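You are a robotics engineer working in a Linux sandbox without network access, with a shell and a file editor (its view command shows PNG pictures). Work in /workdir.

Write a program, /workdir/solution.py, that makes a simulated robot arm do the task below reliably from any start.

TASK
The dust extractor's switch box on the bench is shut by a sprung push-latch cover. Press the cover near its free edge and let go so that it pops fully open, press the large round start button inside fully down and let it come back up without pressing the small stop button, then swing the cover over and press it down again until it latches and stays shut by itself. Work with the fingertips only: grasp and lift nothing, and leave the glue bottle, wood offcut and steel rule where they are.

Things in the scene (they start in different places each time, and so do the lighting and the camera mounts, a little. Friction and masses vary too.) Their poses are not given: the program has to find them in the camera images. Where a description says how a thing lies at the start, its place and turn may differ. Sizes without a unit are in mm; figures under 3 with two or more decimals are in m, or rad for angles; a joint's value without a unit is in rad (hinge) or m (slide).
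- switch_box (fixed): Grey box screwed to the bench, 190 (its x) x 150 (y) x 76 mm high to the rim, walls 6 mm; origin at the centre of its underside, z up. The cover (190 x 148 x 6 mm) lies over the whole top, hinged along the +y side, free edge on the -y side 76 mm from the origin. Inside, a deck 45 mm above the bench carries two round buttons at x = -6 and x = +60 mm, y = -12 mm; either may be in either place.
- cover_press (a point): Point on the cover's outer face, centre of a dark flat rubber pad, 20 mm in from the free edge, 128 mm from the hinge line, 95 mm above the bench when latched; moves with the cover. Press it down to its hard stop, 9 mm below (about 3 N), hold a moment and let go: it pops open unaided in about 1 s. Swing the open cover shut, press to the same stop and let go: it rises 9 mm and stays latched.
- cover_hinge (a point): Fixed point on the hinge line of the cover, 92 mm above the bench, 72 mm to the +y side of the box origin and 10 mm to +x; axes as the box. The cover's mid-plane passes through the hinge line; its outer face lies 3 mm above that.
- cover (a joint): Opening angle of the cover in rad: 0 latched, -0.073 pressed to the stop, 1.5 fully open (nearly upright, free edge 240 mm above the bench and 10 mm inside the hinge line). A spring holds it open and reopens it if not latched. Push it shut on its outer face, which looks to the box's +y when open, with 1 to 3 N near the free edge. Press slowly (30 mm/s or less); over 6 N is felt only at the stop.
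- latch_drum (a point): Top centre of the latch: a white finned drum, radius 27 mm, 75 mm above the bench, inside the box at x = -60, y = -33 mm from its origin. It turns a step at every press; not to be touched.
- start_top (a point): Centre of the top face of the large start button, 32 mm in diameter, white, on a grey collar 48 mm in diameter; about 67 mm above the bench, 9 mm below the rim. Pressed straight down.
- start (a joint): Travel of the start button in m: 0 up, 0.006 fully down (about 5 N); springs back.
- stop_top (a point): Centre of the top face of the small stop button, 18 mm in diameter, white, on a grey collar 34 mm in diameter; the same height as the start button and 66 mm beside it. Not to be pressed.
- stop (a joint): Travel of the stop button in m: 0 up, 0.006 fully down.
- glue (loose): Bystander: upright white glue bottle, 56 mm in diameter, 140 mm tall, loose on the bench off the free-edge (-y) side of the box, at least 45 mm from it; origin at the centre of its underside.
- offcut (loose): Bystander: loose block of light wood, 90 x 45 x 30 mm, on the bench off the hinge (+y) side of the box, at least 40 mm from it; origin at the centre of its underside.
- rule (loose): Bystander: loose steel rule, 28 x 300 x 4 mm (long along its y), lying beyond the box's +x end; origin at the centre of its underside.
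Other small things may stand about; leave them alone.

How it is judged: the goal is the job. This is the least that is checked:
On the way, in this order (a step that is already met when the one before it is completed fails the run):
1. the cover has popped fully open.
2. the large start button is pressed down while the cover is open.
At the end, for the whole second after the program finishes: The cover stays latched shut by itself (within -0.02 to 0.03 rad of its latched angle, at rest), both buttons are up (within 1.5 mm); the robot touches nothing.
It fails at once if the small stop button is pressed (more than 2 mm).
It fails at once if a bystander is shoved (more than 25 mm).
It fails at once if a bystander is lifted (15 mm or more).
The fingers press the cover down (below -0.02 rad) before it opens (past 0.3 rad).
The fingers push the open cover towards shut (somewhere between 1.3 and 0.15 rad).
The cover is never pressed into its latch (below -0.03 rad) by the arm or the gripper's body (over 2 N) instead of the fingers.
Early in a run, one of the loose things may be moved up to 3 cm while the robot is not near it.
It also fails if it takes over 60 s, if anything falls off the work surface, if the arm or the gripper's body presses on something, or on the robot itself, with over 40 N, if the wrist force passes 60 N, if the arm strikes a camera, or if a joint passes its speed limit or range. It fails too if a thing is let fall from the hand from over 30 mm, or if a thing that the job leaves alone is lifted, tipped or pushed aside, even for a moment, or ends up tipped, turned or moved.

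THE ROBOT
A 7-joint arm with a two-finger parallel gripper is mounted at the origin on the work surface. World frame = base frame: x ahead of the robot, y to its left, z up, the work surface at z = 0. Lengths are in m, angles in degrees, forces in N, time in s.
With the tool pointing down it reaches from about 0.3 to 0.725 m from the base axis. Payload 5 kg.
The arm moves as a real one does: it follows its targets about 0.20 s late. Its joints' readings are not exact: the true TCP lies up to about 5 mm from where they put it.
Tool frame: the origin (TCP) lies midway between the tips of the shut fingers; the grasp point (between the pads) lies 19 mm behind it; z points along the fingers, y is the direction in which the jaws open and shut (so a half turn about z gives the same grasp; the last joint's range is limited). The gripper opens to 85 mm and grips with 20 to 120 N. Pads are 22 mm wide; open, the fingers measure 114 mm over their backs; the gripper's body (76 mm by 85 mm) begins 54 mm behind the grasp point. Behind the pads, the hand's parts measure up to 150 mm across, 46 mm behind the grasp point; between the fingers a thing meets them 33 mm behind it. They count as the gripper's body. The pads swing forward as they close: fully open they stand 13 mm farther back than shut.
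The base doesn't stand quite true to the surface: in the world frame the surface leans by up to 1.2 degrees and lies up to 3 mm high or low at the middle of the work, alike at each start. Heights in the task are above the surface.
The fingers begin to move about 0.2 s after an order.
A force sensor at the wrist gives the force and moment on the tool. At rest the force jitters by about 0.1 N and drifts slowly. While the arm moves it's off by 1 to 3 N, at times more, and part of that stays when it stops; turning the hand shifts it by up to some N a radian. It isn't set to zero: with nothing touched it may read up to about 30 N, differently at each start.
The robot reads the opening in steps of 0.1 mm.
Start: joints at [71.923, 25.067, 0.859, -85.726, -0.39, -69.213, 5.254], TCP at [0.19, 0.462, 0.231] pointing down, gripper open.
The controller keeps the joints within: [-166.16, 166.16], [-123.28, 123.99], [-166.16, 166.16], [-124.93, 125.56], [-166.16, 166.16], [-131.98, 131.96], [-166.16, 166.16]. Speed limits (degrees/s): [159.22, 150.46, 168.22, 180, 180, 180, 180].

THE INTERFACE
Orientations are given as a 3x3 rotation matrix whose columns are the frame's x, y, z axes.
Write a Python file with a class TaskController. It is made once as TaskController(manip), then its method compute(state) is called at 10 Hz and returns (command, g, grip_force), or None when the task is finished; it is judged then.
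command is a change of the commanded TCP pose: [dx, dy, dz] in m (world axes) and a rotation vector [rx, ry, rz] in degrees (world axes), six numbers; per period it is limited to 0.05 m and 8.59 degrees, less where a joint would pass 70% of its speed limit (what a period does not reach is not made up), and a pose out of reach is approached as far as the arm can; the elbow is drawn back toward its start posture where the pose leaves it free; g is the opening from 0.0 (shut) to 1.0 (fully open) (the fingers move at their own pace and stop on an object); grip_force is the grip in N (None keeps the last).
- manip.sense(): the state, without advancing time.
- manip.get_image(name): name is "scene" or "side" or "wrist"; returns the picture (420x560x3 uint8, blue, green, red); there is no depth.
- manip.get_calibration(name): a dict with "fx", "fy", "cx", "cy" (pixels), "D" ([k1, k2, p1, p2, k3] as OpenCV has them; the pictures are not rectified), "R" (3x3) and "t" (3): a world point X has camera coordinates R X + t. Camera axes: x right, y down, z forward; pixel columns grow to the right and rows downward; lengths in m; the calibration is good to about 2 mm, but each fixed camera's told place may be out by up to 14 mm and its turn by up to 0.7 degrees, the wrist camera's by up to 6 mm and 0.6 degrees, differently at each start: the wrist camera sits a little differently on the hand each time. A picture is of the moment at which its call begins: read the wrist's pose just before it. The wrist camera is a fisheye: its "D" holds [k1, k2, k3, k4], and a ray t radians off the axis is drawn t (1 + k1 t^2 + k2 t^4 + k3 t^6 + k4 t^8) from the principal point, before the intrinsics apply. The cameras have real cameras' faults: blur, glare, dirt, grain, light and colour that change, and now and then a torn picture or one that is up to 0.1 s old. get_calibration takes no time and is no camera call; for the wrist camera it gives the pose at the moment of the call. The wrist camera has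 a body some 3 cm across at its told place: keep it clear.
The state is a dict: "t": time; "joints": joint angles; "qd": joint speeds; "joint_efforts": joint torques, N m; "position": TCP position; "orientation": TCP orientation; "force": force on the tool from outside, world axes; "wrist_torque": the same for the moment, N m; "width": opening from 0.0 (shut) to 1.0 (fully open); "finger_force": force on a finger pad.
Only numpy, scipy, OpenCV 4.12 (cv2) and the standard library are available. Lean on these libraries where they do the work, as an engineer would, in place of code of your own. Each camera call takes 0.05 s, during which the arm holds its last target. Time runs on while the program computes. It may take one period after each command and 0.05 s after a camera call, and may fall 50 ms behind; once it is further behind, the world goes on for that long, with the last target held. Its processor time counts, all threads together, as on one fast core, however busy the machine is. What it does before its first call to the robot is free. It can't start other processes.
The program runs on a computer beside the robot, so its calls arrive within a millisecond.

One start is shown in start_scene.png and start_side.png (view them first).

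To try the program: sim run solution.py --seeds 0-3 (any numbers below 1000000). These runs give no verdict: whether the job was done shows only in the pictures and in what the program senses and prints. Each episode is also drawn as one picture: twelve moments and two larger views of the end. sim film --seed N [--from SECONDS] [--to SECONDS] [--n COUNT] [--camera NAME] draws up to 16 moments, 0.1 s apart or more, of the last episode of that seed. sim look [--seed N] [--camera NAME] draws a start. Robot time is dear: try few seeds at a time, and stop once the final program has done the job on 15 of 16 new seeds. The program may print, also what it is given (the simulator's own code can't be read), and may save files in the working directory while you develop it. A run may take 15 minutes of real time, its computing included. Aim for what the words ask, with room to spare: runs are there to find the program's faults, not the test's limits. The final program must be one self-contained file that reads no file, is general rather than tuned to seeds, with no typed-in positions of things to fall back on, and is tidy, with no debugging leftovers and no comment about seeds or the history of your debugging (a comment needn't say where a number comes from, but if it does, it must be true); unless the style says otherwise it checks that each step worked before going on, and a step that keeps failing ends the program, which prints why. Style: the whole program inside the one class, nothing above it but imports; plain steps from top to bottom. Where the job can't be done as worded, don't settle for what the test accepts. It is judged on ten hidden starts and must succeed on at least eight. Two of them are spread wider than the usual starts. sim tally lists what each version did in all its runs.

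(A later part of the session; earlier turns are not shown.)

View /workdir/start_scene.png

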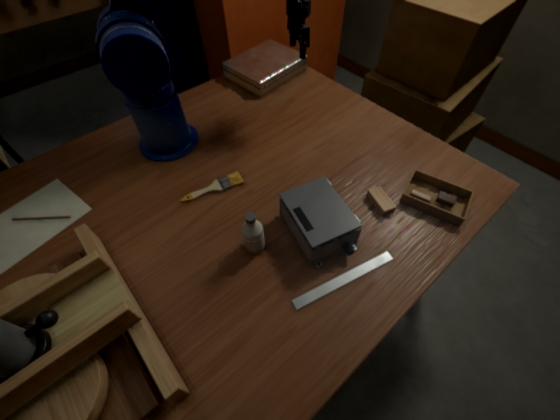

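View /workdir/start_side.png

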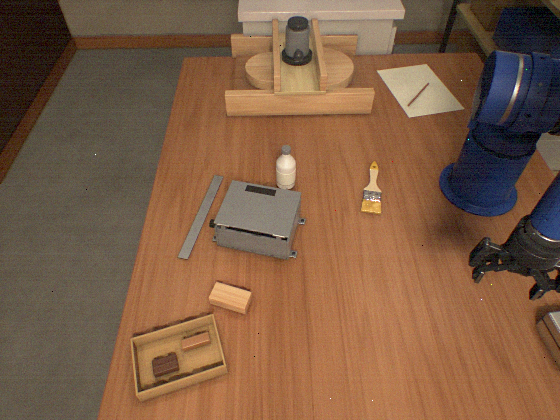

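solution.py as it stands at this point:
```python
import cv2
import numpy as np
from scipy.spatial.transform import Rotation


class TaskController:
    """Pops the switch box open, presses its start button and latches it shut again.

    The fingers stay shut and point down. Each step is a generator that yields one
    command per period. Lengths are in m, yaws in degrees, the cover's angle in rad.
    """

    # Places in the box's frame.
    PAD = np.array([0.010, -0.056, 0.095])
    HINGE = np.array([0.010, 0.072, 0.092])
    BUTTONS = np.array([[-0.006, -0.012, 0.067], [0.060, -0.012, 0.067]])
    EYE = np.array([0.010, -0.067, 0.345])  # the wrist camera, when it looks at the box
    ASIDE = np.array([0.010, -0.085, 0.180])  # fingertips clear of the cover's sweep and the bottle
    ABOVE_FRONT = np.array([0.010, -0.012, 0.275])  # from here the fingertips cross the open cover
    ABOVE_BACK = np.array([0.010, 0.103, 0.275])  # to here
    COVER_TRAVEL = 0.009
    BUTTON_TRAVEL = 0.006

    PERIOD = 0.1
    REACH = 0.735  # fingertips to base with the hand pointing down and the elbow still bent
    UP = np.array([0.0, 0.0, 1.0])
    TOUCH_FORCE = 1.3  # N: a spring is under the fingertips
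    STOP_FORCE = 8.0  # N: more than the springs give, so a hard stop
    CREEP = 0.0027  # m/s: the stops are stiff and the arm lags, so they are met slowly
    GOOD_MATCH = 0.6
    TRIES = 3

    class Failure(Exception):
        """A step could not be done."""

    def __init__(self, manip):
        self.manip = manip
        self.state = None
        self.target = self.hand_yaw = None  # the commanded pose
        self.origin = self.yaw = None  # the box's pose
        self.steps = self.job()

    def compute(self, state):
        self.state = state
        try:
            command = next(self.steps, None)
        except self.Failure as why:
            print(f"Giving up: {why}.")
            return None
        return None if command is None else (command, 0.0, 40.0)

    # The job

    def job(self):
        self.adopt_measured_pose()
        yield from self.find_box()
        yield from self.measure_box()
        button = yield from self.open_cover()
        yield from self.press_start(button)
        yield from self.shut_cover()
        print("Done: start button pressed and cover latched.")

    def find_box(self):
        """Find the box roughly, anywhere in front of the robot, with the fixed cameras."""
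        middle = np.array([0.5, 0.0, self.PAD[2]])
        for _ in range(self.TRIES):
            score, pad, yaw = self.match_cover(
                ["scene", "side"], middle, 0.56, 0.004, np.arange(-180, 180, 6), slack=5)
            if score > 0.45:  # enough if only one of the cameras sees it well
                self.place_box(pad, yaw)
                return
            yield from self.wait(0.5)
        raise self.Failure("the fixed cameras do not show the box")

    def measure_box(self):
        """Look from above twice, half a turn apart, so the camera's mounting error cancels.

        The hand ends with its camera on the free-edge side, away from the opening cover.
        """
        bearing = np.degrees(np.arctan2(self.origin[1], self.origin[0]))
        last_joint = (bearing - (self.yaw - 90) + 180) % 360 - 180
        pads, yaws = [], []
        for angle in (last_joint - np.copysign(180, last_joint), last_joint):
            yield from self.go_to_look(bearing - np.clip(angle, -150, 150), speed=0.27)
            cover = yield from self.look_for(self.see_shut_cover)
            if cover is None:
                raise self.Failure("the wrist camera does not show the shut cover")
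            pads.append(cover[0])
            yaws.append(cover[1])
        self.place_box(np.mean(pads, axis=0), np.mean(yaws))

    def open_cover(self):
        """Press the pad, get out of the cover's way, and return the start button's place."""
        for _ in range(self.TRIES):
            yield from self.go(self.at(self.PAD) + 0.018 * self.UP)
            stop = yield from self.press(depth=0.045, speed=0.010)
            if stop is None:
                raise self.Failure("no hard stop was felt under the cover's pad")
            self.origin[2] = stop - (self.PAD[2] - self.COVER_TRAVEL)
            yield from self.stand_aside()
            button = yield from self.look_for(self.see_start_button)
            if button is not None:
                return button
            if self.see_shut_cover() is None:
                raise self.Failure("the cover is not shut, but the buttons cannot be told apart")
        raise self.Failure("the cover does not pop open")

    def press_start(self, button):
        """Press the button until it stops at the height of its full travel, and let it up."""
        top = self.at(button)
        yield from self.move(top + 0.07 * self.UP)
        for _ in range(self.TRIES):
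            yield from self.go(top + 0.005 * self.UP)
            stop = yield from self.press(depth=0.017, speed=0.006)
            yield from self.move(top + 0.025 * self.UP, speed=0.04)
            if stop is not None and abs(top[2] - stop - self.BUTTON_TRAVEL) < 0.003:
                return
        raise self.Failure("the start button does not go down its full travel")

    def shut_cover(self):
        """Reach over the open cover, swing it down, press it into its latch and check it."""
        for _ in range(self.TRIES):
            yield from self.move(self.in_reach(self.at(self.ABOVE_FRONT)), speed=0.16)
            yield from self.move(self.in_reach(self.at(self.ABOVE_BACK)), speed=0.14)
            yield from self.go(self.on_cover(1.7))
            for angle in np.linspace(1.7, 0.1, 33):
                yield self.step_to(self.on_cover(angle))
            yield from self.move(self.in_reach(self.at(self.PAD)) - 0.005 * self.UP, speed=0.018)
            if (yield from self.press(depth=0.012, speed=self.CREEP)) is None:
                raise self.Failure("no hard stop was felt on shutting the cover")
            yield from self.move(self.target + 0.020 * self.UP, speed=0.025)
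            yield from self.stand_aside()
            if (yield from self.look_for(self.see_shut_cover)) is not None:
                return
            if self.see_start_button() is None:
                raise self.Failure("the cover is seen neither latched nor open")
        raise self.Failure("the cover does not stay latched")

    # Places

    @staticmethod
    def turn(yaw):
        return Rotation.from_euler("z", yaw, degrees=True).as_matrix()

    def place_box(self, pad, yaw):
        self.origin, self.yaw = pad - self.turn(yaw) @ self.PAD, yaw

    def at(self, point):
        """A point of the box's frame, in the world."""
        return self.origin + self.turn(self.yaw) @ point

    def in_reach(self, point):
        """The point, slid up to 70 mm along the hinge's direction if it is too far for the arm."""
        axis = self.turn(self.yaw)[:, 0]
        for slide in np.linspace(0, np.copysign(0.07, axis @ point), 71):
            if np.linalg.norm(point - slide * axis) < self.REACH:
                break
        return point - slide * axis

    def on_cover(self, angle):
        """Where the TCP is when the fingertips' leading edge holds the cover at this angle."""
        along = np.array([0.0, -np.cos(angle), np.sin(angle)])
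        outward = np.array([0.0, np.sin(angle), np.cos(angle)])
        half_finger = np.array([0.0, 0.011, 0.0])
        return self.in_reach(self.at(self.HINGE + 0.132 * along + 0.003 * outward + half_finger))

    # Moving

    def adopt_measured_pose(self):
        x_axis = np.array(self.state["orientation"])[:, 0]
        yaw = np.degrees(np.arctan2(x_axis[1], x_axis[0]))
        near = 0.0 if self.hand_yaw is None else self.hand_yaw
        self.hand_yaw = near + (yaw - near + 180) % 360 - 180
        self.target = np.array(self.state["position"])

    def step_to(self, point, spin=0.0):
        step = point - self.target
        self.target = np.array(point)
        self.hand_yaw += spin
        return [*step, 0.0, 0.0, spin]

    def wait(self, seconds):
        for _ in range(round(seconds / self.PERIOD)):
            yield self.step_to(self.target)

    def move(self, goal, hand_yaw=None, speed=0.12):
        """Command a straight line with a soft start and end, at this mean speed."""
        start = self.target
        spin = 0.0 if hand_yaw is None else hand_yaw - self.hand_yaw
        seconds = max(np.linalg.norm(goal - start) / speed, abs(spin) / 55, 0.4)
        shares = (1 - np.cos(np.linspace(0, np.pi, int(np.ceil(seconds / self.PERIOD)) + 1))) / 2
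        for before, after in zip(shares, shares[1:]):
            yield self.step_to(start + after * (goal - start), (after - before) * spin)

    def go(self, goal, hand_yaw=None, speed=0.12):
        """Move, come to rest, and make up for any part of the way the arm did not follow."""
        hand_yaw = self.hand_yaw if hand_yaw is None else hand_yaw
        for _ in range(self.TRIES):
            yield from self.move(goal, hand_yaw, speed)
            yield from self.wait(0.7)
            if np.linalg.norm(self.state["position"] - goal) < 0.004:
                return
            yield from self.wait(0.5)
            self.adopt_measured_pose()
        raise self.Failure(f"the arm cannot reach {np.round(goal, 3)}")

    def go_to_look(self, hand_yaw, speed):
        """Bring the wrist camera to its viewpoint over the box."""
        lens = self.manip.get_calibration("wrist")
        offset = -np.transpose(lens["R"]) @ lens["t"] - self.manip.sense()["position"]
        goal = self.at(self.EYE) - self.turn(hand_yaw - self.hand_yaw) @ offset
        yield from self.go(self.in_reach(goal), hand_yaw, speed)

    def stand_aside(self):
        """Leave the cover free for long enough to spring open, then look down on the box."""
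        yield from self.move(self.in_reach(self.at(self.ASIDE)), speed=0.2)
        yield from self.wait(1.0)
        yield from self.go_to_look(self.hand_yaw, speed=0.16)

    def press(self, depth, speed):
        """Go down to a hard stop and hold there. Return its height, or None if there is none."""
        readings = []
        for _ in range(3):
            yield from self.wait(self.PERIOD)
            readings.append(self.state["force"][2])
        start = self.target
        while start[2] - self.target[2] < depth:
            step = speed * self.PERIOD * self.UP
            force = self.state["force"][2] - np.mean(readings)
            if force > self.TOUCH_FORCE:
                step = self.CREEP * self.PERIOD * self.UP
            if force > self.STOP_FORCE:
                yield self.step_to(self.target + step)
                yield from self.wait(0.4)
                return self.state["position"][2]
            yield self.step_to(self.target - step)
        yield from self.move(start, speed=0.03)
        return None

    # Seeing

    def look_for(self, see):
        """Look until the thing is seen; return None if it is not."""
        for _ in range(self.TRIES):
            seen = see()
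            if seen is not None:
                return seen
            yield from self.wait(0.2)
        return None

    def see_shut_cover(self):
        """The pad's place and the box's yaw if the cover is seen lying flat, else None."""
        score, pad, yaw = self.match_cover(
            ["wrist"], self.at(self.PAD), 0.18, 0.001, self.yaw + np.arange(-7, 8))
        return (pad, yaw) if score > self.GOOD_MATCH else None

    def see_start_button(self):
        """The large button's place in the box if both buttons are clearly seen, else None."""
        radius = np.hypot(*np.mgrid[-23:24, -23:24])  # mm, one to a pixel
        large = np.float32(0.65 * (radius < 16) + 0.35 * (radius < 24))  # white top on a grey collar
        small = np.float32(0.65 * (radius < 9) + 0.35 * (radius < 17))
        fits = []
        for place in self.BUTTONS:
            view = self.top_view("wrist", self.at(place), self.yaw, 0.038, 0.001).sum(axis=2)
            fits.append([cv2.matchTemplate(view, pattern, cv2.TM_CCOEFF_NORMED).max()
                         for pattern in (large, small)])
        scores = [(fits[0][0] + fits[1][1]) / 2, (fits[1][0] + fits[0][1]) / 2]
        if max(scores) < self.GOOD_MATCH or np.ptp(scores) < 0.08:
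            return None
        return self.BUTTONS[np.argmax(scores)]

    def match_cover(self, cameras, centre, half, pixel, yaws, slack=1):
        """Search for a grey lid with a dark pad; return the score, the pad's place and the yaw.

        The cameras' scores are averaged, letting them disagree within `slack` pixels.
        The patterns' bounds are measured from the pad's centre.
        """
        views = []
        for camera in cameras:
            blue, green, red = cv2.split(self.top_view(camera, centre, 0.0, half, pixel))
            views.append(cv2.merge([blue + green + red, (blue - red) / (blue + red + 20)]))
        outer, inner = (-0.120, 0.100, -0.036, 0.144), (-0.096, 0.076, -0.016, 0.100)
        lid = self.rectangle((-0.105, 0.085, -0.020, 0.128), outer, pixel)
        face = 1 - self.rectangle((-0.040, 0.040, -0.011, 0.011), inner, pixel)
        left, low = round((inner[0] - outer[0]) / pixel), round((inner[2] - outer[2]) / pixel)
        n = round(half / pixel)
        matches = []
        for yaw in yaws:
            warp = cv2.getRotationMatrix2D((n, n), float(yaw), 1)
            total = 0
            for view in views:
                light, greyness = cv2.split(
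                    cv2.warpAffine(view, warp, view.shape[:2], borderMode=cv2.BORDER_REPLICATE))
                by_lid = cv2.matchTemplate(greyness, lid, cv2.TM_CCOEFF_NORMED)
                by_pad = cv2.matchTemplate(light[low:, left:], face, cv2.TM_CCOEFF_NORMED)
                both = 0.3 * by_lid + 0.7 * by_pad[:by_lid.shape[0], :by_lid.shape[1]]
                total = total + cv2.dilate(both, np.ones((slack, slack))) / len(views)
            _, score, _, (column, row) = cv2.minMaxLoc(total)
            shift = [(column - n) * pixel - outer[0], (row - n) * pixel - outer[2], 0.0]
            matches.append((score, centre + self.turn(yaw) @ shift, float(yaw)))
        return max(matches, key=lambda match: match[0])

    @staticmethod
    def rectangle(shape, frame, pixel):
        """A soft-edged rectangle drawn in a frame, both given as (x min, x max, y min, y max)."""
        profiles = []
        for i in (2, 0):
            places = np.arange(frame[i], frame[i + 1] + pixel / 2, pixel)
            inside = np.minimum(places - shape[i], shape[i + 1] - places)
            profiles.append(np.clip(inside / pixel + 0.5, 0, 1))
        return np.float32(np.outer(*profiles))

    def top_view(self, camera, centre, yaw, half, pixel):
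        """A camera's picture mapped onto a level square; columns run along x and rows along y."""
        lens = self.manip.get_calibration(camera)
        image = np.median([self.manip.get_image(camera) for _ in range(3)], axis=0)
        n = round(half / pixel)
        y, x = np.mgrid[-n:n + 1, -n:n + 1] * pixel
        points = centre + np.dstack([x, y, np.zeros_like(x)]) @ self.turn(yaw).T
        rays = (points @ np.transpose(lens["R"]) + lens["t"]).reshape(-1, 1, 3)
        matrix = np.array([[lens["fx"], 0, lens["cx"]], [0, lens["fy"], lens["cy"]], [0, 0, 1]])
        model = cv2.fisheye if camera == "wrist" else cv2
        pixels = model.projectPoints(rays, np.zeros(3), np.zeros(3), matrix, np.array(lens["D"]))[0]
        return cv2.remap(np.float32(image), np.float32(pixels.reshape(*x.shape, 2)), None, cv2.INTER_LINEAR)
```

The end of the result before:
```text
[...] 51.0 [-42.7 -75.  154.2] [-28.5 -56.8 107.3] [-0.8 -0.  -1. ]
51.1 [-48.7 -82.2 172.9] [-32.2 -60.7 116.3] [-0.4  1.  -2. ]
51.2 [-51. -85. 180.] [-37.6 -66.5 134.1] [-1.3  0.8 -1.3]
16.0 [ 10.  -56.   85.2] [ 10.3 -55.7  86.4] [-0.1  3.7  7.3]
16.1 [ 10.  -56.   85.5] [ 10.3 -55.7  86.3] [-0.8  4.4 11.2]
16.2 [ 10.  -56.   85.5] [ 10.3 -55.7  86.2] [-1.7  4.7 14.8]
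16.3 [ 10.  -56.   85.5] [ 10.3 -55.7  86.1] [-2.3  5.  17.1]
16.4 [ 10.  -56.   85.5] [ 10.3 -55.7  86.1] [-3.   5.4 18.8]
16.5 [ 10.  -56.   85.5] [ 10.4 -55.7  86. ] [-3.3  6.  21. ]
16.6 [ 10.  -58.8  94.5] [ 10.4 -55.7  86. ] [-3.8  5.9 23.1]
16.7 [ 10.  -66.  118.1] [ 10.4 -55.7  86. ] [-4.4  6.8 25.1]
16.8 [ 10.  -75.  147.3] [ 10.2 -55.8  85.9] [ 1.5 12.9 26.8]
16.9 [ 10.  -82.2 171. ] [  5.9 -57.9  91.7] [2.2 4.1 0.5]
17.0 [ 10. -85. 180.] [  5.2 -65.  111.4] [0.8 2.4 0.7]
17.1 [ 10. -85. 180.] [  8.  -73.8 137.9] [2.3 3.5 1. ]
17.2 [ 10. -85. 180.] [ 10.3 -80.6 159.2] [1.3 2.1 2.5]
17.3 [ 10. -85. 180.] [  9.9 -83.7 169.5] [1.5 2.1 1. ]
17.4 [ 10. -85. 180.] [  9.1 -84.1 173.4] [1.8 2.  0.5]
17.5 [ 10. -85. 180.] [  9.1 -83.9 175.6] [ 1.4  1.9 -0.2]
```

```bash
cd /workdir; python - <<'E'
s=open('solution.py').read()
def rep(a,b):
    global s
    assert s.count(a)==1,a
    s=s.replace(a,b)
rep("0.65 * (radius < 16) + 0.35 * (radius < 24)","0.8 * (radius < 16) + 0.2 * (radius < 24)")
rep("0.65 * (radius < 9) + 0.35 * (radius < 17)","0.8 * (radius < 9) + 0.2 * (radius < 17)")
rep('''0.038, 0.001).sum(axis=2)
            fits.append([cv2.matchTemplate(view,''','''0.038, 0.001)
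            whiteness = (view.mean(axis=2) / 255) ** 3  # sets the tops off from their collars
            fits.append([cv2.matchTemplate(whiteness,''')
rep("np.ptp(scores) < 0.08","np.ptp(scores) < 0.06")
rep("yield self.step_to(self.target + step)","yield self.step_to(self.target + 2 * step)  # takes back what the arm lags behind")
rep("  # takes back what the arm lags behind","  # the target has run ahead of the arm")
open('solution.py','w').write(s)
E
cat solution.py; sim run solution.py --seeds 100-103
```

```text
import cv2
import numpy as np
from scipy.spatial.transform import Rotation


class TaskController:
    """Pops the switch box open, presses its start button and latches it shut again.

    The fingers stay shut and point down. Each step is a generator that yields one
    command per period. Lengths are in m, yaws in degrees, the cover's angle in rad.
    """

    # Places in the box's frame.
    PAD = np.array([0.010, -0.056, 0.095])
    HINGE = np.array([0.010, 0.072, 0.092])
    BUTTONS = np.array([[-0.006, -0.012, 0.067], [0.060, -0.012, 0.067]])
    EYE = np.array([0.010, -0.067, 0.345])  # the wrist camera, when it looks at the box
    ASIDE = np.array([0.010, -0.085, 0.180])  # fingertips clear of the cover's sweep and the bottle
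    ABOVE_FRONT = np.array([0.010, -0.012, 0.275])  # from here the fingertips cross the open cover
    ABOVE_BACK = np.array([0.010, 0.103, 0.275])  # to here
    COVER_TRAVEL = 0.009
    BUTTON_TRAVEL = 0.006

    PERIOD = 0.1
    REACH = 0.735  # fingertips to base with the hand pointing down and the elbow still bent
    UP = np.array([0.0, 0.0, 1.0])
    TOUCH_FORCE = 1.3  # N: a spring is under the fingertips
    STOP_FORCE = 8.0  # N: more than the springs give, so a hard stop
    CREEP = 0.0027  # m/s: the stops are stiff and the arm lags, so they are met slowly
    GOOD_MATCH = 0.6
    TRIES = 3

    class Failure(Exception):
        """A step could not be done."""

    def __init__(self, manip):
        self.manip = manip
        self.state = None
        self.target = self.hand_yaw = None  # the commanded pose
        self.origin = self.yaw = None  # the box's pose
        self.steps = self.job()

    def compute(self, state):
        self.state = state
        try:
            command = next(self.steps, None)
        except self.Failure as why:
            print(f"Giving up: {why}.")
            return None
        return None if command is None else (command, 0.0, 40.0)

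    # The job

    def job(self):
        self.adopt_measured_pose()
        yield from self.find_box()
        yield from self.measure_box()
        button = yield from self.open_cover()
        yield from self.press_start(button)
        yield from self.shut_cover()
        print("Done: start button pressed and cover latched.")

    def find_box(self):
        """Find the box roughly, anywhere in front of the robot, with the fixed cameras."""
        middle = np.array([0.5, 0.0, self.PAD[2]])
        for _ in range(self.TRIES):
            score, pad, yaw = self.match_cover(
                ["scene", "side"], middle, 0.56, 0.004, np.arange(-180, 180, 6), slack=5)
            if score > 0.45:  # enough if only one of the cameras sees it well
                self.place_box(pad, yaw)
                return
            yield from self.wait(0.5)
        raise self.Failure("the fixed cameras do not show the box")

    def measure_box(self):
        """Look from above twice, half a turn apart, so the camera's mounting error cancels.

        The hand ends with its camera on the free-edge side, away from the opening cover.
        """
        bearing = np.degrees(np.arctan2(self.origin[1], self.origin[0]))
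        last_joint = (bearing - (self.yaw - 90) + 180) % 360 - 180
        pads, yaws = [], []
        for angle in (last_joint - np.copysign(180, last_joint), last_joint):
            yield from self.go_to_look(bearing - np.clip(angle, -150, 150), speed=0.27)
            cover = yield from self.look_for(self.see_shut_cover)
            if cover is None:
                raise self.Failure("the wrist camera does not show the shut cover")
            pads.append(cover[0])
            yaws.append(cover[1])
        self.place_box(np.mean(pads, axis=0), np.mean(yaws))

    def open_cover(self):
        """Press the pad, get out of the cover's way, and return the start button's place."""
        for _ in range(self.TRIES):
            yield from self.go(self.at(self.PAD) + 0.018 * self.UP)
            stop = yield from self.press(depth=0.045, speed=0.010)
            if stop is None:
                raise self.Failure("no hard stop was felt under the cover's pad")
            self.origin[2] = stop - (self.PAD[2] - self.COVER_TRAVEL)
            yield from self.stand_aside()
            button = yield from self.look_for(self.see_start_button)
            if button is not None:
                return button
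            if self.see_shut_cover() is None:
                raise self.Failure("the cover is not shut, but the buttons cannot be told apart")
        raise self.Failure("the cover does not pop open")

    def press_start(self, button):
        """Press the button until it stops at the height of its full travel, and let it up."""
        top = self.at(button)
        yield from self.move(top + 0.07 * self.UP)
        for _ in range(self.TRIES):
            yield from self.go(top + 0.005 * self.UP)
            stop = yield from self.press(depth=0.017, speed=0.006)
            yield from self.move(top + 0.025 * self.UP, speed=0.04)
            if stop is not None and abs(top[2] - stop - self.BUTTON_TRAVEL) < 0.003:
                return
        raise self.Failure("the start button does not go down its full travel")

    def shut_cover(self):
        """Reach over the open cover, swing it down, press it into its latch and check it."""
        for _ in range(self.TRIES):
            yield from self.move(self.in_reach(self.at(self.ABOVE_FRONT)), speed=0.16)
            yield from self.move(self.in_reach(self.at(self.ABOVE_BACK)), speed=0.14)
            yield from self.go(self.on_cover(1.7))
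            for angle in np.linspace(1.7, 0.1, 33):
                yield self.step_to(self.on_cover(angle))
            yield from self.move(self.in_reach(self.at(self.PAD)) - 0.005 * self.UP, speed=0.018)
            if (yield from self.press(depth=0.012, speed=self.CREEP)) is None:
                raise self.Failure("no hard stop was felt on shutting the cover")
            yield from self.move(self.target + 0.020 * self.UP, speed=0.025)
            yield from self.stand_aside()
            if (yield from self.look_for(self.see_shut_cover)) is not None:
                return
            if self.see_start_button() is None:
                raise self.Failure("the cover is seen neither latched nor open")
        raise self.Failure("the cover does not stay latched")

    # Places

    @staticmethod
    def turn(yaw):
        return Rotation.from_euler("z", yaw, degrees=True).as_matrix()

    def place_box(self, pad, yaw):
        self.origin, self.yaw = pad - self.turn(yaw) @ self.PAD, yaw

    def at(self, point):
        """A point of the box's frame, in the world."""
        return self.origin + self.turn(self.yaw) @ point

    def in_reach(self, point):
        """The point, slid up to 70 mm along the hinge's direction if it is too far for the arm."""
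        axis = self.turn(self.yaw)[:, 0]
        for slide in np.linspace(0, np.copysign(0.07, axis @ point), 71):
            if np.linalg.norm(point - slide * axis) < self.REACH:
                break
        return point - slide * axis

    def on_cover(self, angle):
        """Where the TCP is when the fingertips' leading edge holds the cover at this angle."""
        along = np.array([0.0, -np.cos(angle), np.sin(angle)])
        outward = np.array([0.0, np.sin(angle), np.cos(angle)])
        half_finger = np.array([0.0, 0.011, 0.0])
        return self.in_reach(self.at(self.HINGE + 0.132 * along + 0.003 * outward + half_finger))

    # Moving

    def adopt_measured_pose(self):
        x_axis = np.array(self.state["orientation"])[:, 0]
        yaw = np.degrees(np.arctan2(x_axis[1], x_axis[0]))
        near = 0.0 if self.hand_yaw is None else self.hand_yaw
        self.hand_yaw = near + (yaw - near + 180) % 360 - 180
        self.target = np.array(self.state["position"])

    def step_to(self, point, spin=0.0):
        step = point - self.target
        self.target = np.array(point)
        self.hand_yaw += spin
        return [*step, 0.0, 0.0, spin]

    def wait(self, seconds):
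        for _ in range(round(seconds / self.PERIOD)):
            yield self.step_to(self.target)

    def move(self, goal, hand_yaw=None, speed=0.12):
        """Command a straight line with a soft start and end, at this mean speed."""
        start = self.target
        spin = 0.0 if hand_yaw is None else hand_yaw - self.hand_yaw
        seconds = max(np.linalg.norm(goal - start) / speed, abs(spin) / 55, 0.4)
        shares = (1 - np.cos(np.linspace(0, np.pi, int(np.ceil(seconds / self.PERIOD)) + 1))) / 2
        for before, after in zip(shares, shares[1:]):
            yield self.step_to(start + after * (goal - start), (after - before) * spin)

    def go(self, goal, hand_yaw=None, speed=0.12):
        """Move, come to rest, and make up for any part of the way the arm did not follow."""
        hand_yaw = self.hand_yaw if hand_yaw is None else hand_yaw
        for _ in range(self.TRIES):
            yield from self.move(goal, hand_yaw, speed)
            yield from self.wait(0.7)
            if np.linalg.norm(self.state["position"] - goal) < 0.004:
                return
            yield from self.wait(0.5)
            self.adopt_measured_pose()
        raise self.Failure(f"the arm cannot reach {np.round(goal, 3)}")

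    def go_to_look(self, hand_yaw, speed):
        """Bring the wrist camera to its viewpoint over the box."""
        lens = self.manip.get_calibration("wrist")
        offset = -np.transpose(lens["R"]) @ lens["t"] - self.manip.sense()["position"]
        goal = self.at(self.EYE) - self.turn(hand_yaw - self.hand_yaw) @ offset
        yield from self.go(self.in_reach(goal), hand_yaw, speed)

    def stand_aside(self):
        """Leave the cover free for long enough to spring open, then look down on the box."""
        yield from self.move(self.in_reach(self.at(self.ASIDE)), speed=0.2)
        yield from self.wait(1.0)
        yield from self.go_to_look(self.hand_yaw, speed=0.16)

    def press(self, depth, speed):
        """Go down to a hard stop and hold there. Return its height, or None if there is none."""
        readings = []
        for _ in range(3):
            yield from self.wait(self.PERIOD)
            readings.append(self.state["force"][2])
        start = self.target
        while start[2] - self.target[2] < depth:
            step = speed * self.PERIOD * self.UP
            force = self.state["force"][2] - np.mean(readings)
            if force > self.TOUCH_FORCE:
                step = self.CREEP * self.PERIOD * self.UP
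            if force > self.STOP_FORCE:
                yield self.step_to(self.target + 2 * step)  # the target has run ahead of the arm
                yield from self.wait(0.4)
                return self.state["position"][2]
            yield self.step_to(self.target - step)
        yield from self.move(start, speed=0.03)
        return None

    # Seeing

    def look_for(self, see):
        """Look until the thing is seen; return None if it is not."""
        for _ in range(self.TRIES):
            seen = see()
            if seen is not None:
                return seen
            yield from self.wait(0.2)
        return None

    def see_shut_cover(self):
        """The pad's place and the box's yaw if the cover is seen lying flat, else None."""
        score, pad, yaw = self.match_cover(
            ["wrist"], self.at(self.PAD), 0.18, 0.001, self.yaw + np.arange(-7, 8))
        return (pad, yaw) if score > self.GOOD_MATCH else None

    def see_start_button(self):
        """The large button's place in the box if both buttons are clearly seen, else None."""
        radius = np.hypot(*np.mgrid[-23:24, -23:24])  # mm, one to a pixel
        large = np.float32(0.8 * (radius < 16) + 0.2 * (radius < 24))  # white top on a grey collar
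        small = np.float32(0.8 * (radius < 9) + 0.2 * (radius < 17))
        fits = []
        for place in self.BUTTONS:
            view = self.top_view("wrist", self.at(place), self.yaw, 0.038, 0.001)
            whiteness = (view.mean(axis=2) / 255) ** 3  # sets the tops off from their collars
            fits.append([cv2.matchTemplate(whiteness, pattern, cv2.TM_CCOEFF_NORMED).max()
                         for pattern in (large, small)])
        scores = [(fits[0][0] + fits[1][1]) / 2, (fits[1][0] + fits[0][1]) / 2]
        if max(scores) < self.GOOD_MATCH or np.ptp(scores) < 0.06:
            return None
        return self.BUTTONS[np.argmax(scores)]

    def match_cover(self, cameras, centre, half, pixel, yaws, slack=1):
        """Search for a grey lid with a dark pad; return the score, the pad's place and the yaw.

        The cameras' scores are averaged, letting them disagree within `slack` pixels.
        The patterns' bounds are measured from the pad's centre.
        """
        views = []
        for camera in cameras:
            blue, green, red = cv2.split(self.top_view(camera, centre, 0.0, half, pixel))
            views.append(cv2.merge([blue + green + red, (blue - red) / (blue + red + 20)]))
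        outer, inner = (-0.120, 0.100, -0.036, 0.144), (-0.096, 0.076, -0.016, 0.100)
        lid = self.rectangle((-0.105, 0.085, -0.020, 0.128), outer, pixel)
        face = 1 - self.rectangle((-0.040, 0.040, -0.011, 0.011), inner, pixel)
        left, low = round((inner[0] - outer[0]) / pixel), round((inner[2] - outer[2]) / pixel)
        n = round(half / pixel)
        matches = []
        for yaw in yaws:
            warp = cv2.getRotationMatrix2D((n, n), float(yaw), 1)
            total = 0
            for view in views:
                light, greyness = cv2.split(
                    cv2.warpAffine(view, warp, view.shape[:2], borderMode=cv2.BORDER_REPLICATE))
                by_lid = cv2.matchTemplate(greyness, lid, cv2.TM_CCOEFF_NORMED)
                by_pad = cv2.matchTemplate(light[low:, left:], face, cv2.TM_CCOEFF_NORMED)
                both = 0.3 * by_lid + 0.7 * by_pad[:by_lid.shape[0], :by_lid.shape[1]]
                total = total + cv2.dilate(both, np.ones((slack, slack))) / len(views)
            _, score, _, (column, row) = cv2.minMaxLoc(total)
            shift = [(column - n) * pixel - outer[0], (row - n) * pixel - outer[2], 0.0]
            matches.append((score, centre + self.turn(yaw) @ shift, float(yaw)))
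        return max(matches, key=lambda match: match[0])

    @staticmethod
    def rectangle(shape, frame, pixel):
        """A soft-edged rectangle drawn in a frame, both given as (x min, x max, y min, y max)."""
        profiles = []
        for i in (2, 0):
            places = np.arange(frame[i], frame[i + 1] + pixel / 2, pixel)
            inside = np.minimum(places - shape[i], shape[i + 1] - places)
            profiles.append(np.clip(inside / pixel + 0.5, 0, 1))
        return np.float32(np.outer(*profiles))

    def top_view(self, camera, centre, yaw, half, pixel):
        """A camera's picture mapped onto a level square; columns run along x and rows along y."""
        lens = self.manip.get_calibration(camera)
        image = np.median([self.manip.get_image(camera) for _ in range(3)], axis=0)
        n = round(half / pixel)
        y, x = np.mgrid[-n:n + 1, -n:n + 1] * pixel
        points = centre + np.dstack([x, y, np.zeros_like(x)]) @ self.turn(yaw).T
        rays = (points @ np.transpose(lens["R"]) + lens["t"]).reshape(-1, 1, 3)
        matrix = np.array([[lens["fx"], 0, lens["cx"]], [0, lens["fy"], lens["cy"]], [0, 0, 1]])
        model = cv2.fisheye if camera == "wrist" else cv2
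        pixels = model.projectPoints(rays, np.zeros(3), np.zeros(3), matrix, np.array(lens["D"]))[0]
        return cv2.remap(np.float32(image), np.float32(pixels.reshape(*x.shape, 2)), None, cv2.INTER_LINEAR)
seed 100: ran (42.89 s, 1.04 s of it while the program computed)
  peaks (forces smoothed over 0.04 s; joint_speed as a share of its limit): {'wrist_N': 27.76, 'joint_speed': 0.49}
  printed:
    Done: start button pressed and cover latched.
seed 101: ran (42.3 s, 0.75 s of it while the program computed)
  peaks (forces smoothed over 0.04 s; joint_speed as a share of its limit): {'wrist_N': 28.75, 'joint_speed': 0.48}
  printed:
    Done: start button pressed and cover latched.
seed 102: ran (42.38 s, 0.83 s of it while the program computed)
  peaks (forces smoothed over 0.04 s; joint_speed as a share of its limit): {'wrist_N': 27.42, 'joint_speed': 0.49}
  printed:
    Done: start button pressed and cover latched.
seed 103: ran (42.7 s, 0.95 s of it while the program computed)
  peaks (forces smoothed over 0.04 s; joint_speed as a share of its limit): {'wrist_N': 26.56, 'joint_speed': 0.49}
  printed:
    Done: start button pressed and cover latched.
seed 100 drawn, picture: /workdir/pics/film_14_100.png
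seed 101 drawn, picture: /workdir/pics/film_14_101.png
seed 102 drawn, picture: /workdir/pics/film_14_102.png
seed 103 drawn, picture: /workdir/pics/film_14_103.png
4 run
```

```bash
cd /workdir; sim run solution.py --seeds 104-109 | grep -v drawn; sim film --seed 100 --from 24.3 --to 24.4 --n 1 --camera wrist
```

View /workdir/pics/film_14_101.png

```text
seed 104: ran (42.25 s, 0.8 s of it while the program computed)
  peaks (forces smoothed over 0.04 s; joint_speed as a share of its limit): {'wrist_N': 27.65, 'joint_speed': 0.49}
  printed:
    Done: start button pressed and cover latched.
seed 105: ran (42.49 s, 1.34 s of it while the program computed)
  peaks (forces smoothed over 0.04 s; joint_speed as a share of its limit): {'wrist_N': 30.93, 'joint_speed': 0.48}
  printed:
    Done: start button pressed and cover latched.
seed 106: ran (42.87 s, 1.32 s of it while the program computed)
  peaks (forces smoothed over 0.04 s; joint_speed as a share of its limit): {'wrist_N': 26.94, 'joint_speed': 0.49}
  printed:
    Done: start button pressed and cover latched.
seed 107: ran (42.78 s, 1.33 s of it while the program computed)
  peaks (forces smoothed over 0.04 s; joint_speed as a share of its limit): {'wrist_N': 35.22, 'joint_speed': 0.49}
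  printed:
    Done: start button pressed and cover latched.
seed 108: ran (43.33 s, 1.57 s of it while the program computed)
  peaks (forces smoothed over 0.04 s; joint_speed as a share of its limit): {'wrist_N': 28.97, 'joint_speed': 0.49}
  printed:
    Done: start button pressed and cover latched.
seed 109: ran (42.04 s, 1.09 s of it while the program computed)
  peaks (forces smoothed over 0.04 s; joint_speed as a share of its limit): {'wrist_N': 26.05, 'joint_speed': 0.48}
  printed:
    Done: start button pressed and cover latched.
6 run
picture: /workdir/pics/part_2_100.png
```

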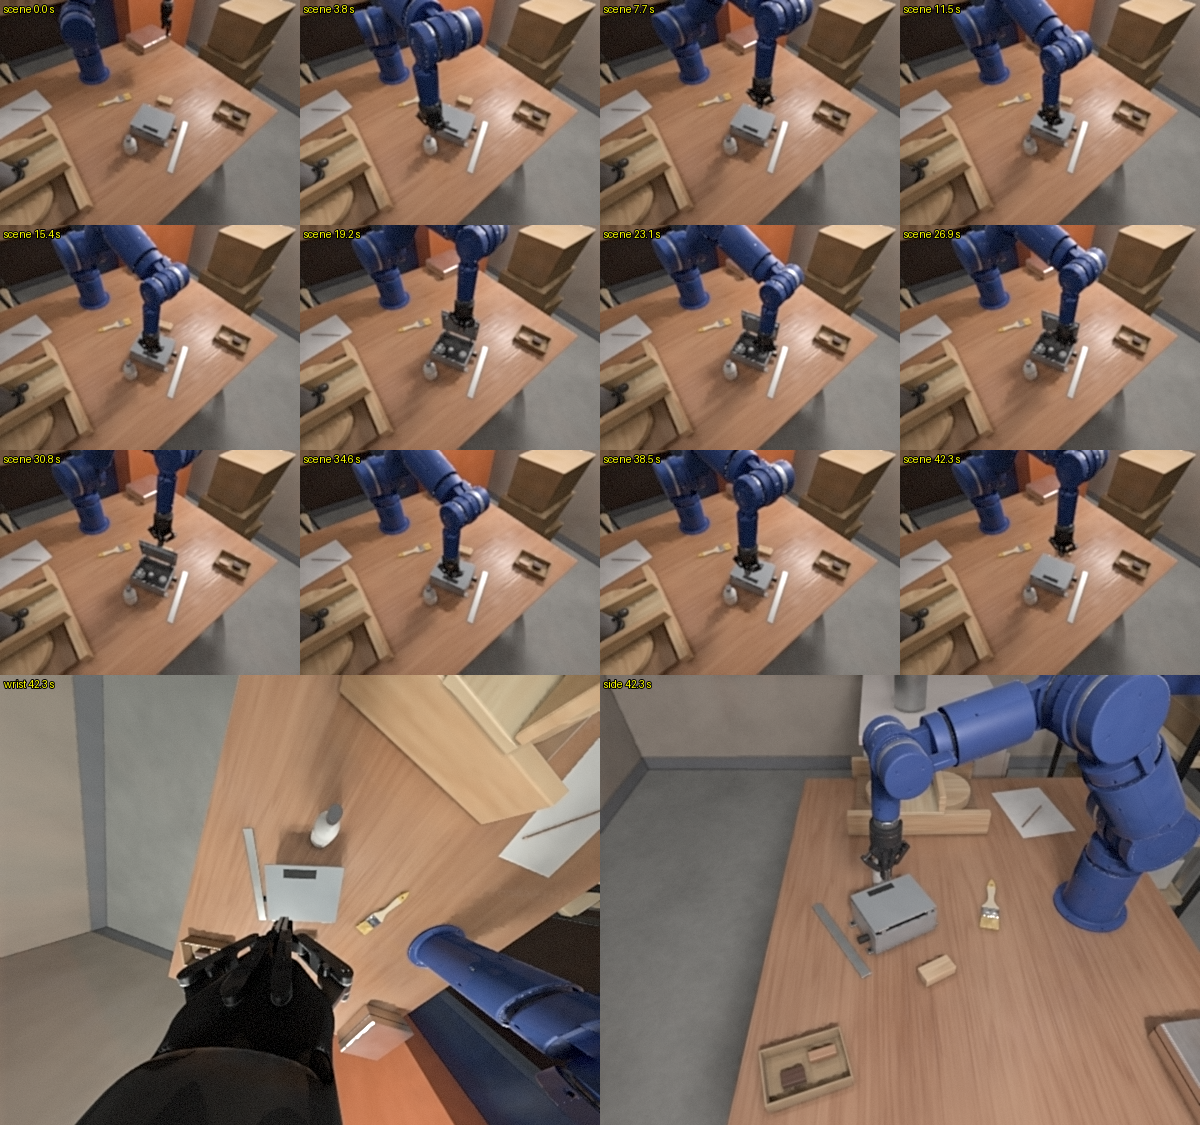

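```bash
cd /workdir; sim run solution.py --seeds 110-115 | grep -v drawn
for s in $(seq 100 115); do sim film --seed $s --from 24 --to 24.1 --n 1 --camera wrist; done | awk '{print $2}' > parts.txt
python - <<'E'
import cv2,numpy as np,glob
P=[cv2.imread(l.strip()) for l in open('parts.txt')];print(P[0].shape)
def grid(I,n): return np.vstack([np.hstack(I[i:i+n]) for i in range(0,len(I),n)])
cv2.imwrite('m1.png',grid([cv2.resize(p[:225,:300][70:180,90:230] if p.shape[0]<=225 else p,(420,330),interpolation=cv2.INTER_CUBIC) for p in P],4))
O=[]
for s in range(100,116):
    f=cv2.imread(glob.glob(f'pics/film_*_{s}.png')[0]); c=lambda r,k:f[225*r:225*r+225,300*k:300*k+300][50:200,80:230]
    O.append(np.hstack([c(0,0),c(1,1),c(2,3)]))
cv2.imwrite('m2.png',grid(O,4))
E
```

View /workdir/m1.png

View /workdir/m2.png

```text
seed 110: ran (42.34 s, 0.69 s of it while the program computed)
  peaks (forces smoothed over 0.04 s; joint_speed as a share of its limit): {'wrist_N': 22.11, 'joint_speed': 0.49}
  printed:
    Done: start button pressed and cover latched.
seed 111: ran (42.8 s, 1.15 s of it while the program computed)
  peaks (forces smoothed over 0.04 s; joint_speed as a share of its limit): {'wrist_N': 28.75, 'joint_speed': 0.52}
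  printed:
    Done: start button pressed and cover latched.
seed 112: ran (42.18 s, 0.92 s of it while the program computed)
  peaks (forces smoothed over 0.04 s; joint_speed as a share of its limit): {'wrist_N': 28.06, 'joint_speed': 0.48}
  printed:
    Done: start button pressed and cover latched.
seed 113: ran (42.67 s, 1.22 s of it while the program computed)
  peaks (forces smoothed over 0.04 s; joint_speed as a share of its limit): {'wrist_N': 27.53, 'joint_speed': 0.49}
  printed:
    Done: start button pressed and cover latched.
seed 114: ran (42.63 s, 0.88 s of it while the program computed)
  peaks (forces smoothed over 0.04 s; joint_speed as a share of its limit): {'wrist_N': 23.03, 'joint_speed': 0.49}
  printed:
    Done: start button pressed and cover latched.
seed 115: ran (42.38 s, 0.62 s of it while the program computed)
  peaks (forces smoothed over 0.04 s; joint_speed as a share of its limit): {'wrist_N': 25.86, 'joint_speed': 0.48}
  printed:
    Done: start button pressed and cover latched.
6 run
(450, 1200, 3)
```

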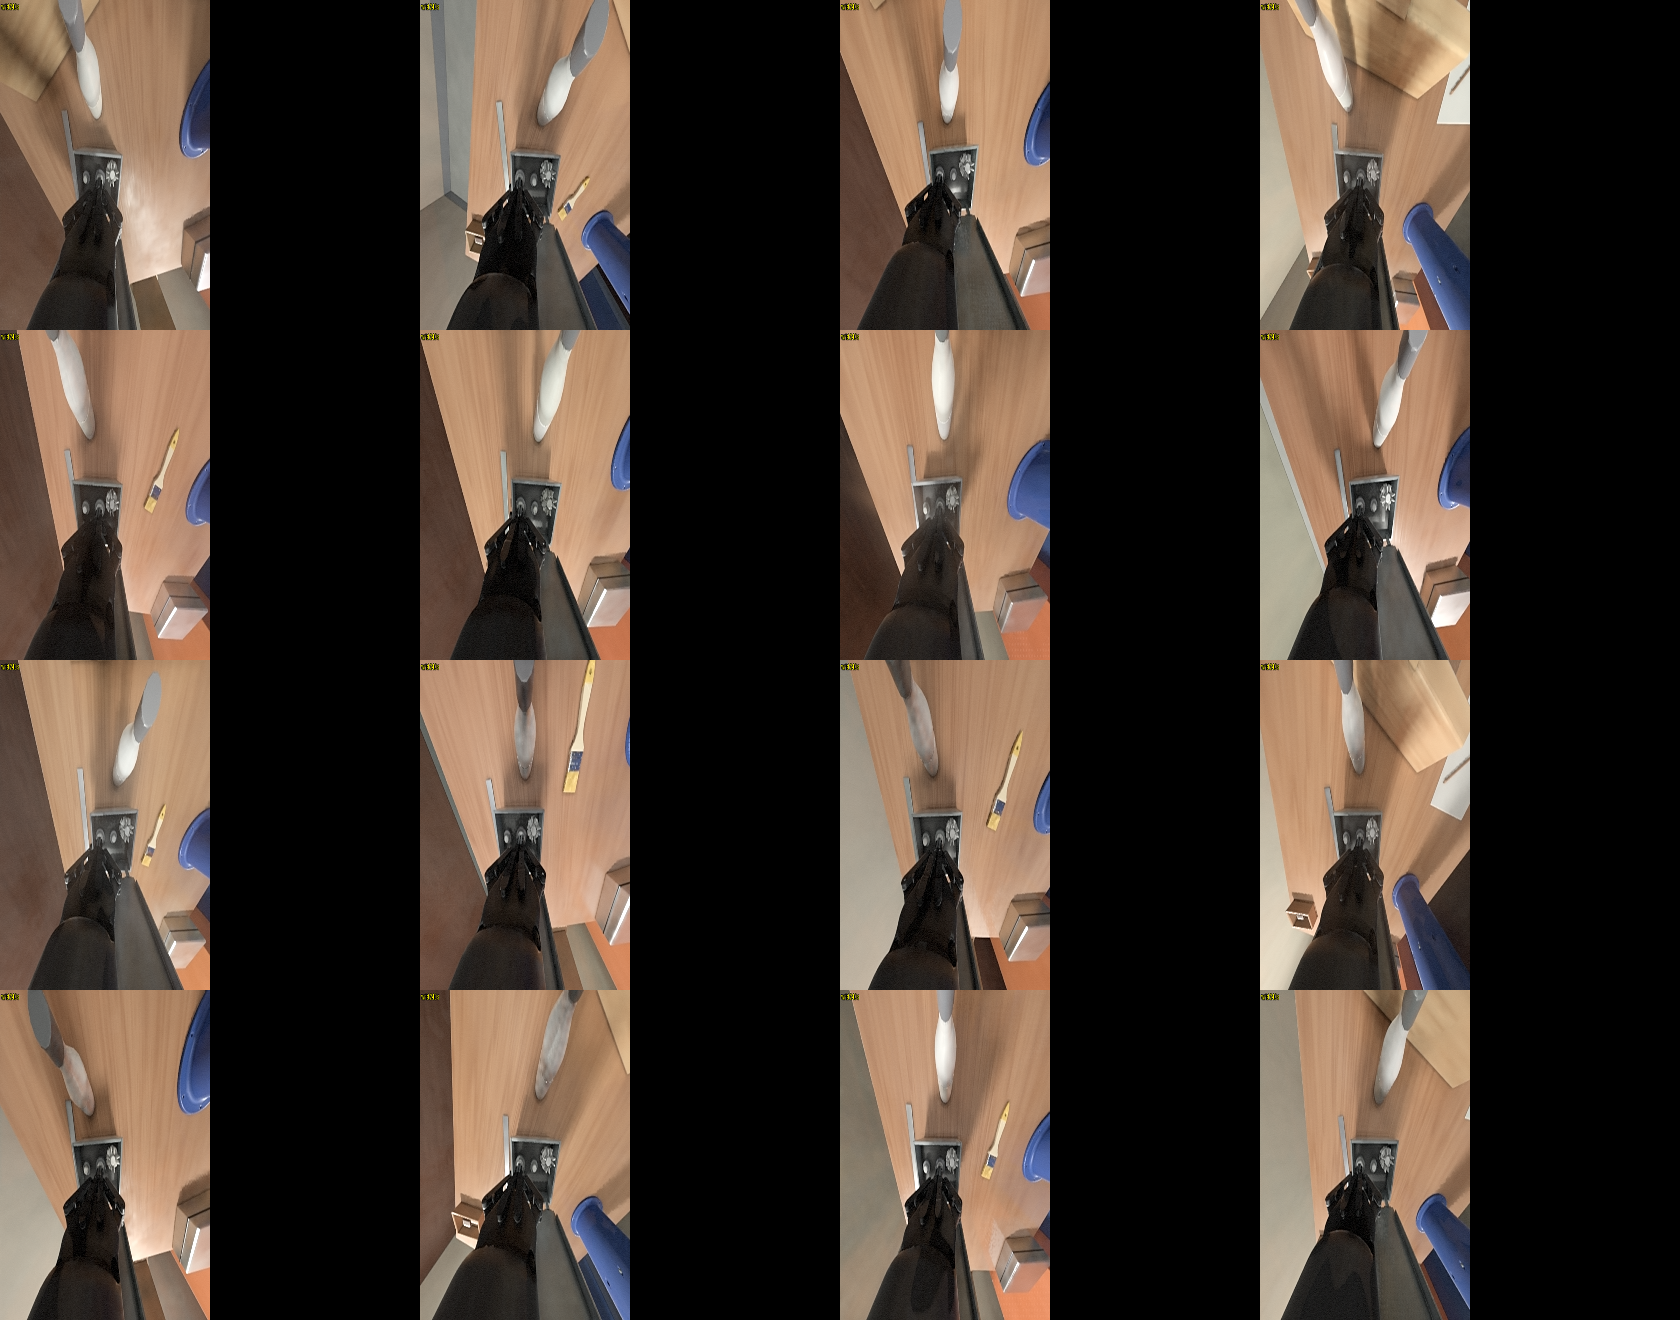

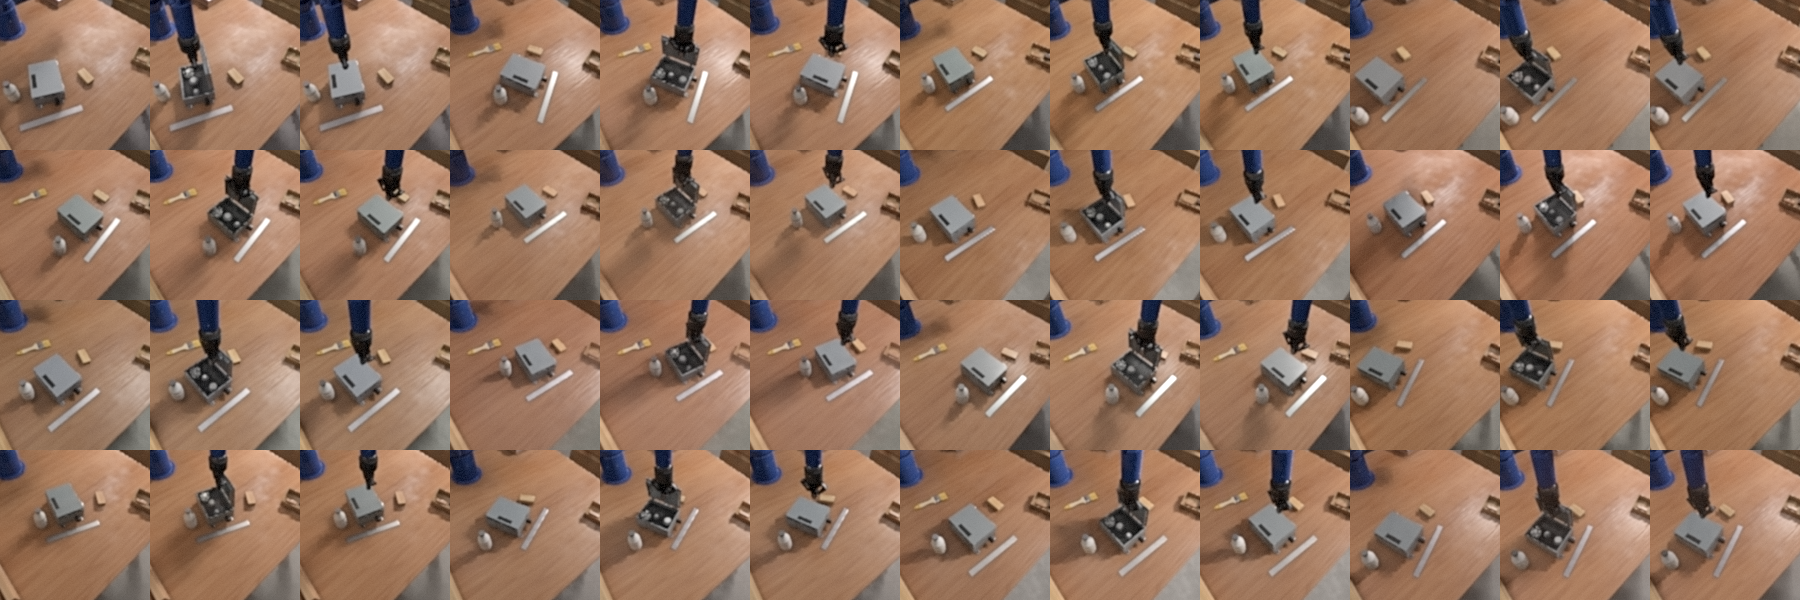

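```bash
cd /workdir; python - <<'E'
import cv2,numpy as np
P=[cv2.convertScaleAbs(cv2.resize(cv2.imread(l.strip())[195:285,200:380],None,fx=2.4,fy=2.4,interpolation=cv2.INTER_CUBIC),alpha=1.5) for l in open('parts.txt')]
cv2.imwrite('m1.png',np.vstack([np.hstack(P[i:i+4]) for i in range(0,16,4)]))
E
sim tally
```

View /workdir/m1.png

```text
version 1, probe0.py: 1 runs, on seeds 1; peak wrist force 1 N, highest fall 0 mm, largest shift of a thing to be left alone 0 mm
version 2, dev.py: 1 runs, on seeds 1; peak wrist force 51 N, highest fall 0 mm, largest shift of a thing to be left alone 0 mm
version 3, dev.py: 3 runs, on seeds 2-4; peak wrist force 28 N, highest fall 0 mm, largest shift of a thing to be left alone 0 mm
version 4, dev.py: 4 runs, on seeds 5-8; peak wrist force 29 N, highest fall 0 mm, largest shift of a thing to be left alone 0 mm
version 5, fault.py: 1 runs, on seeds 2; peak wrist force 34 N, highest fall 0 mm, largest shift of a thing to be left alone 0 mm
version 6, solution.py as it stands: 16 runs, on seeds 100-115; peak wrist force 35 N, highest fall 0 mm, largest shift of a thing to be left alone 0 mm
```

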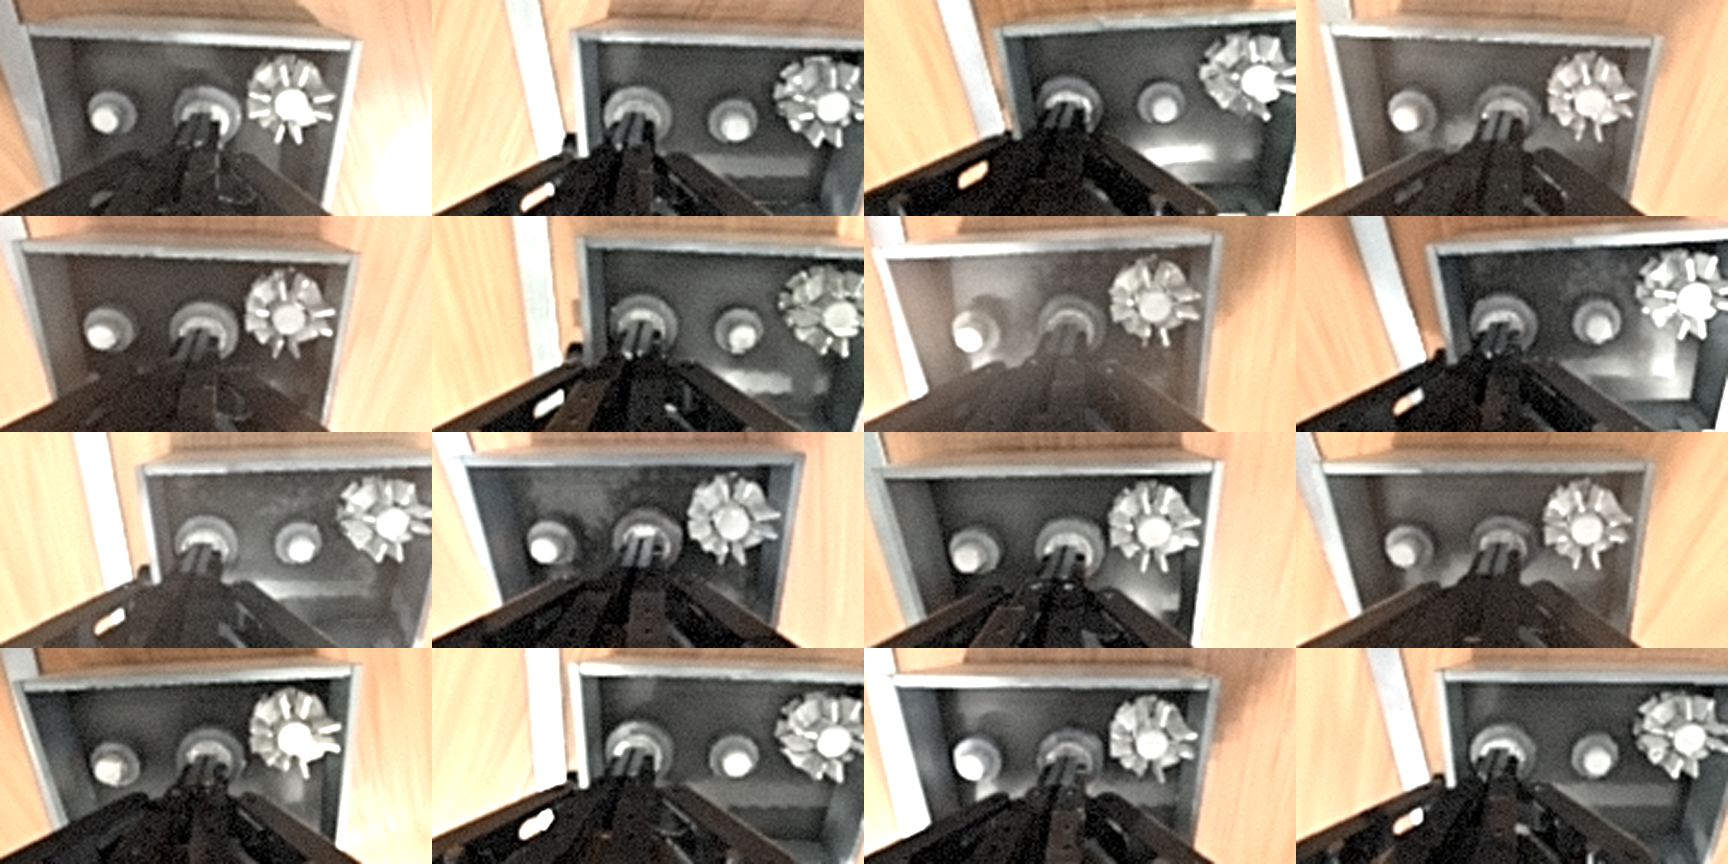

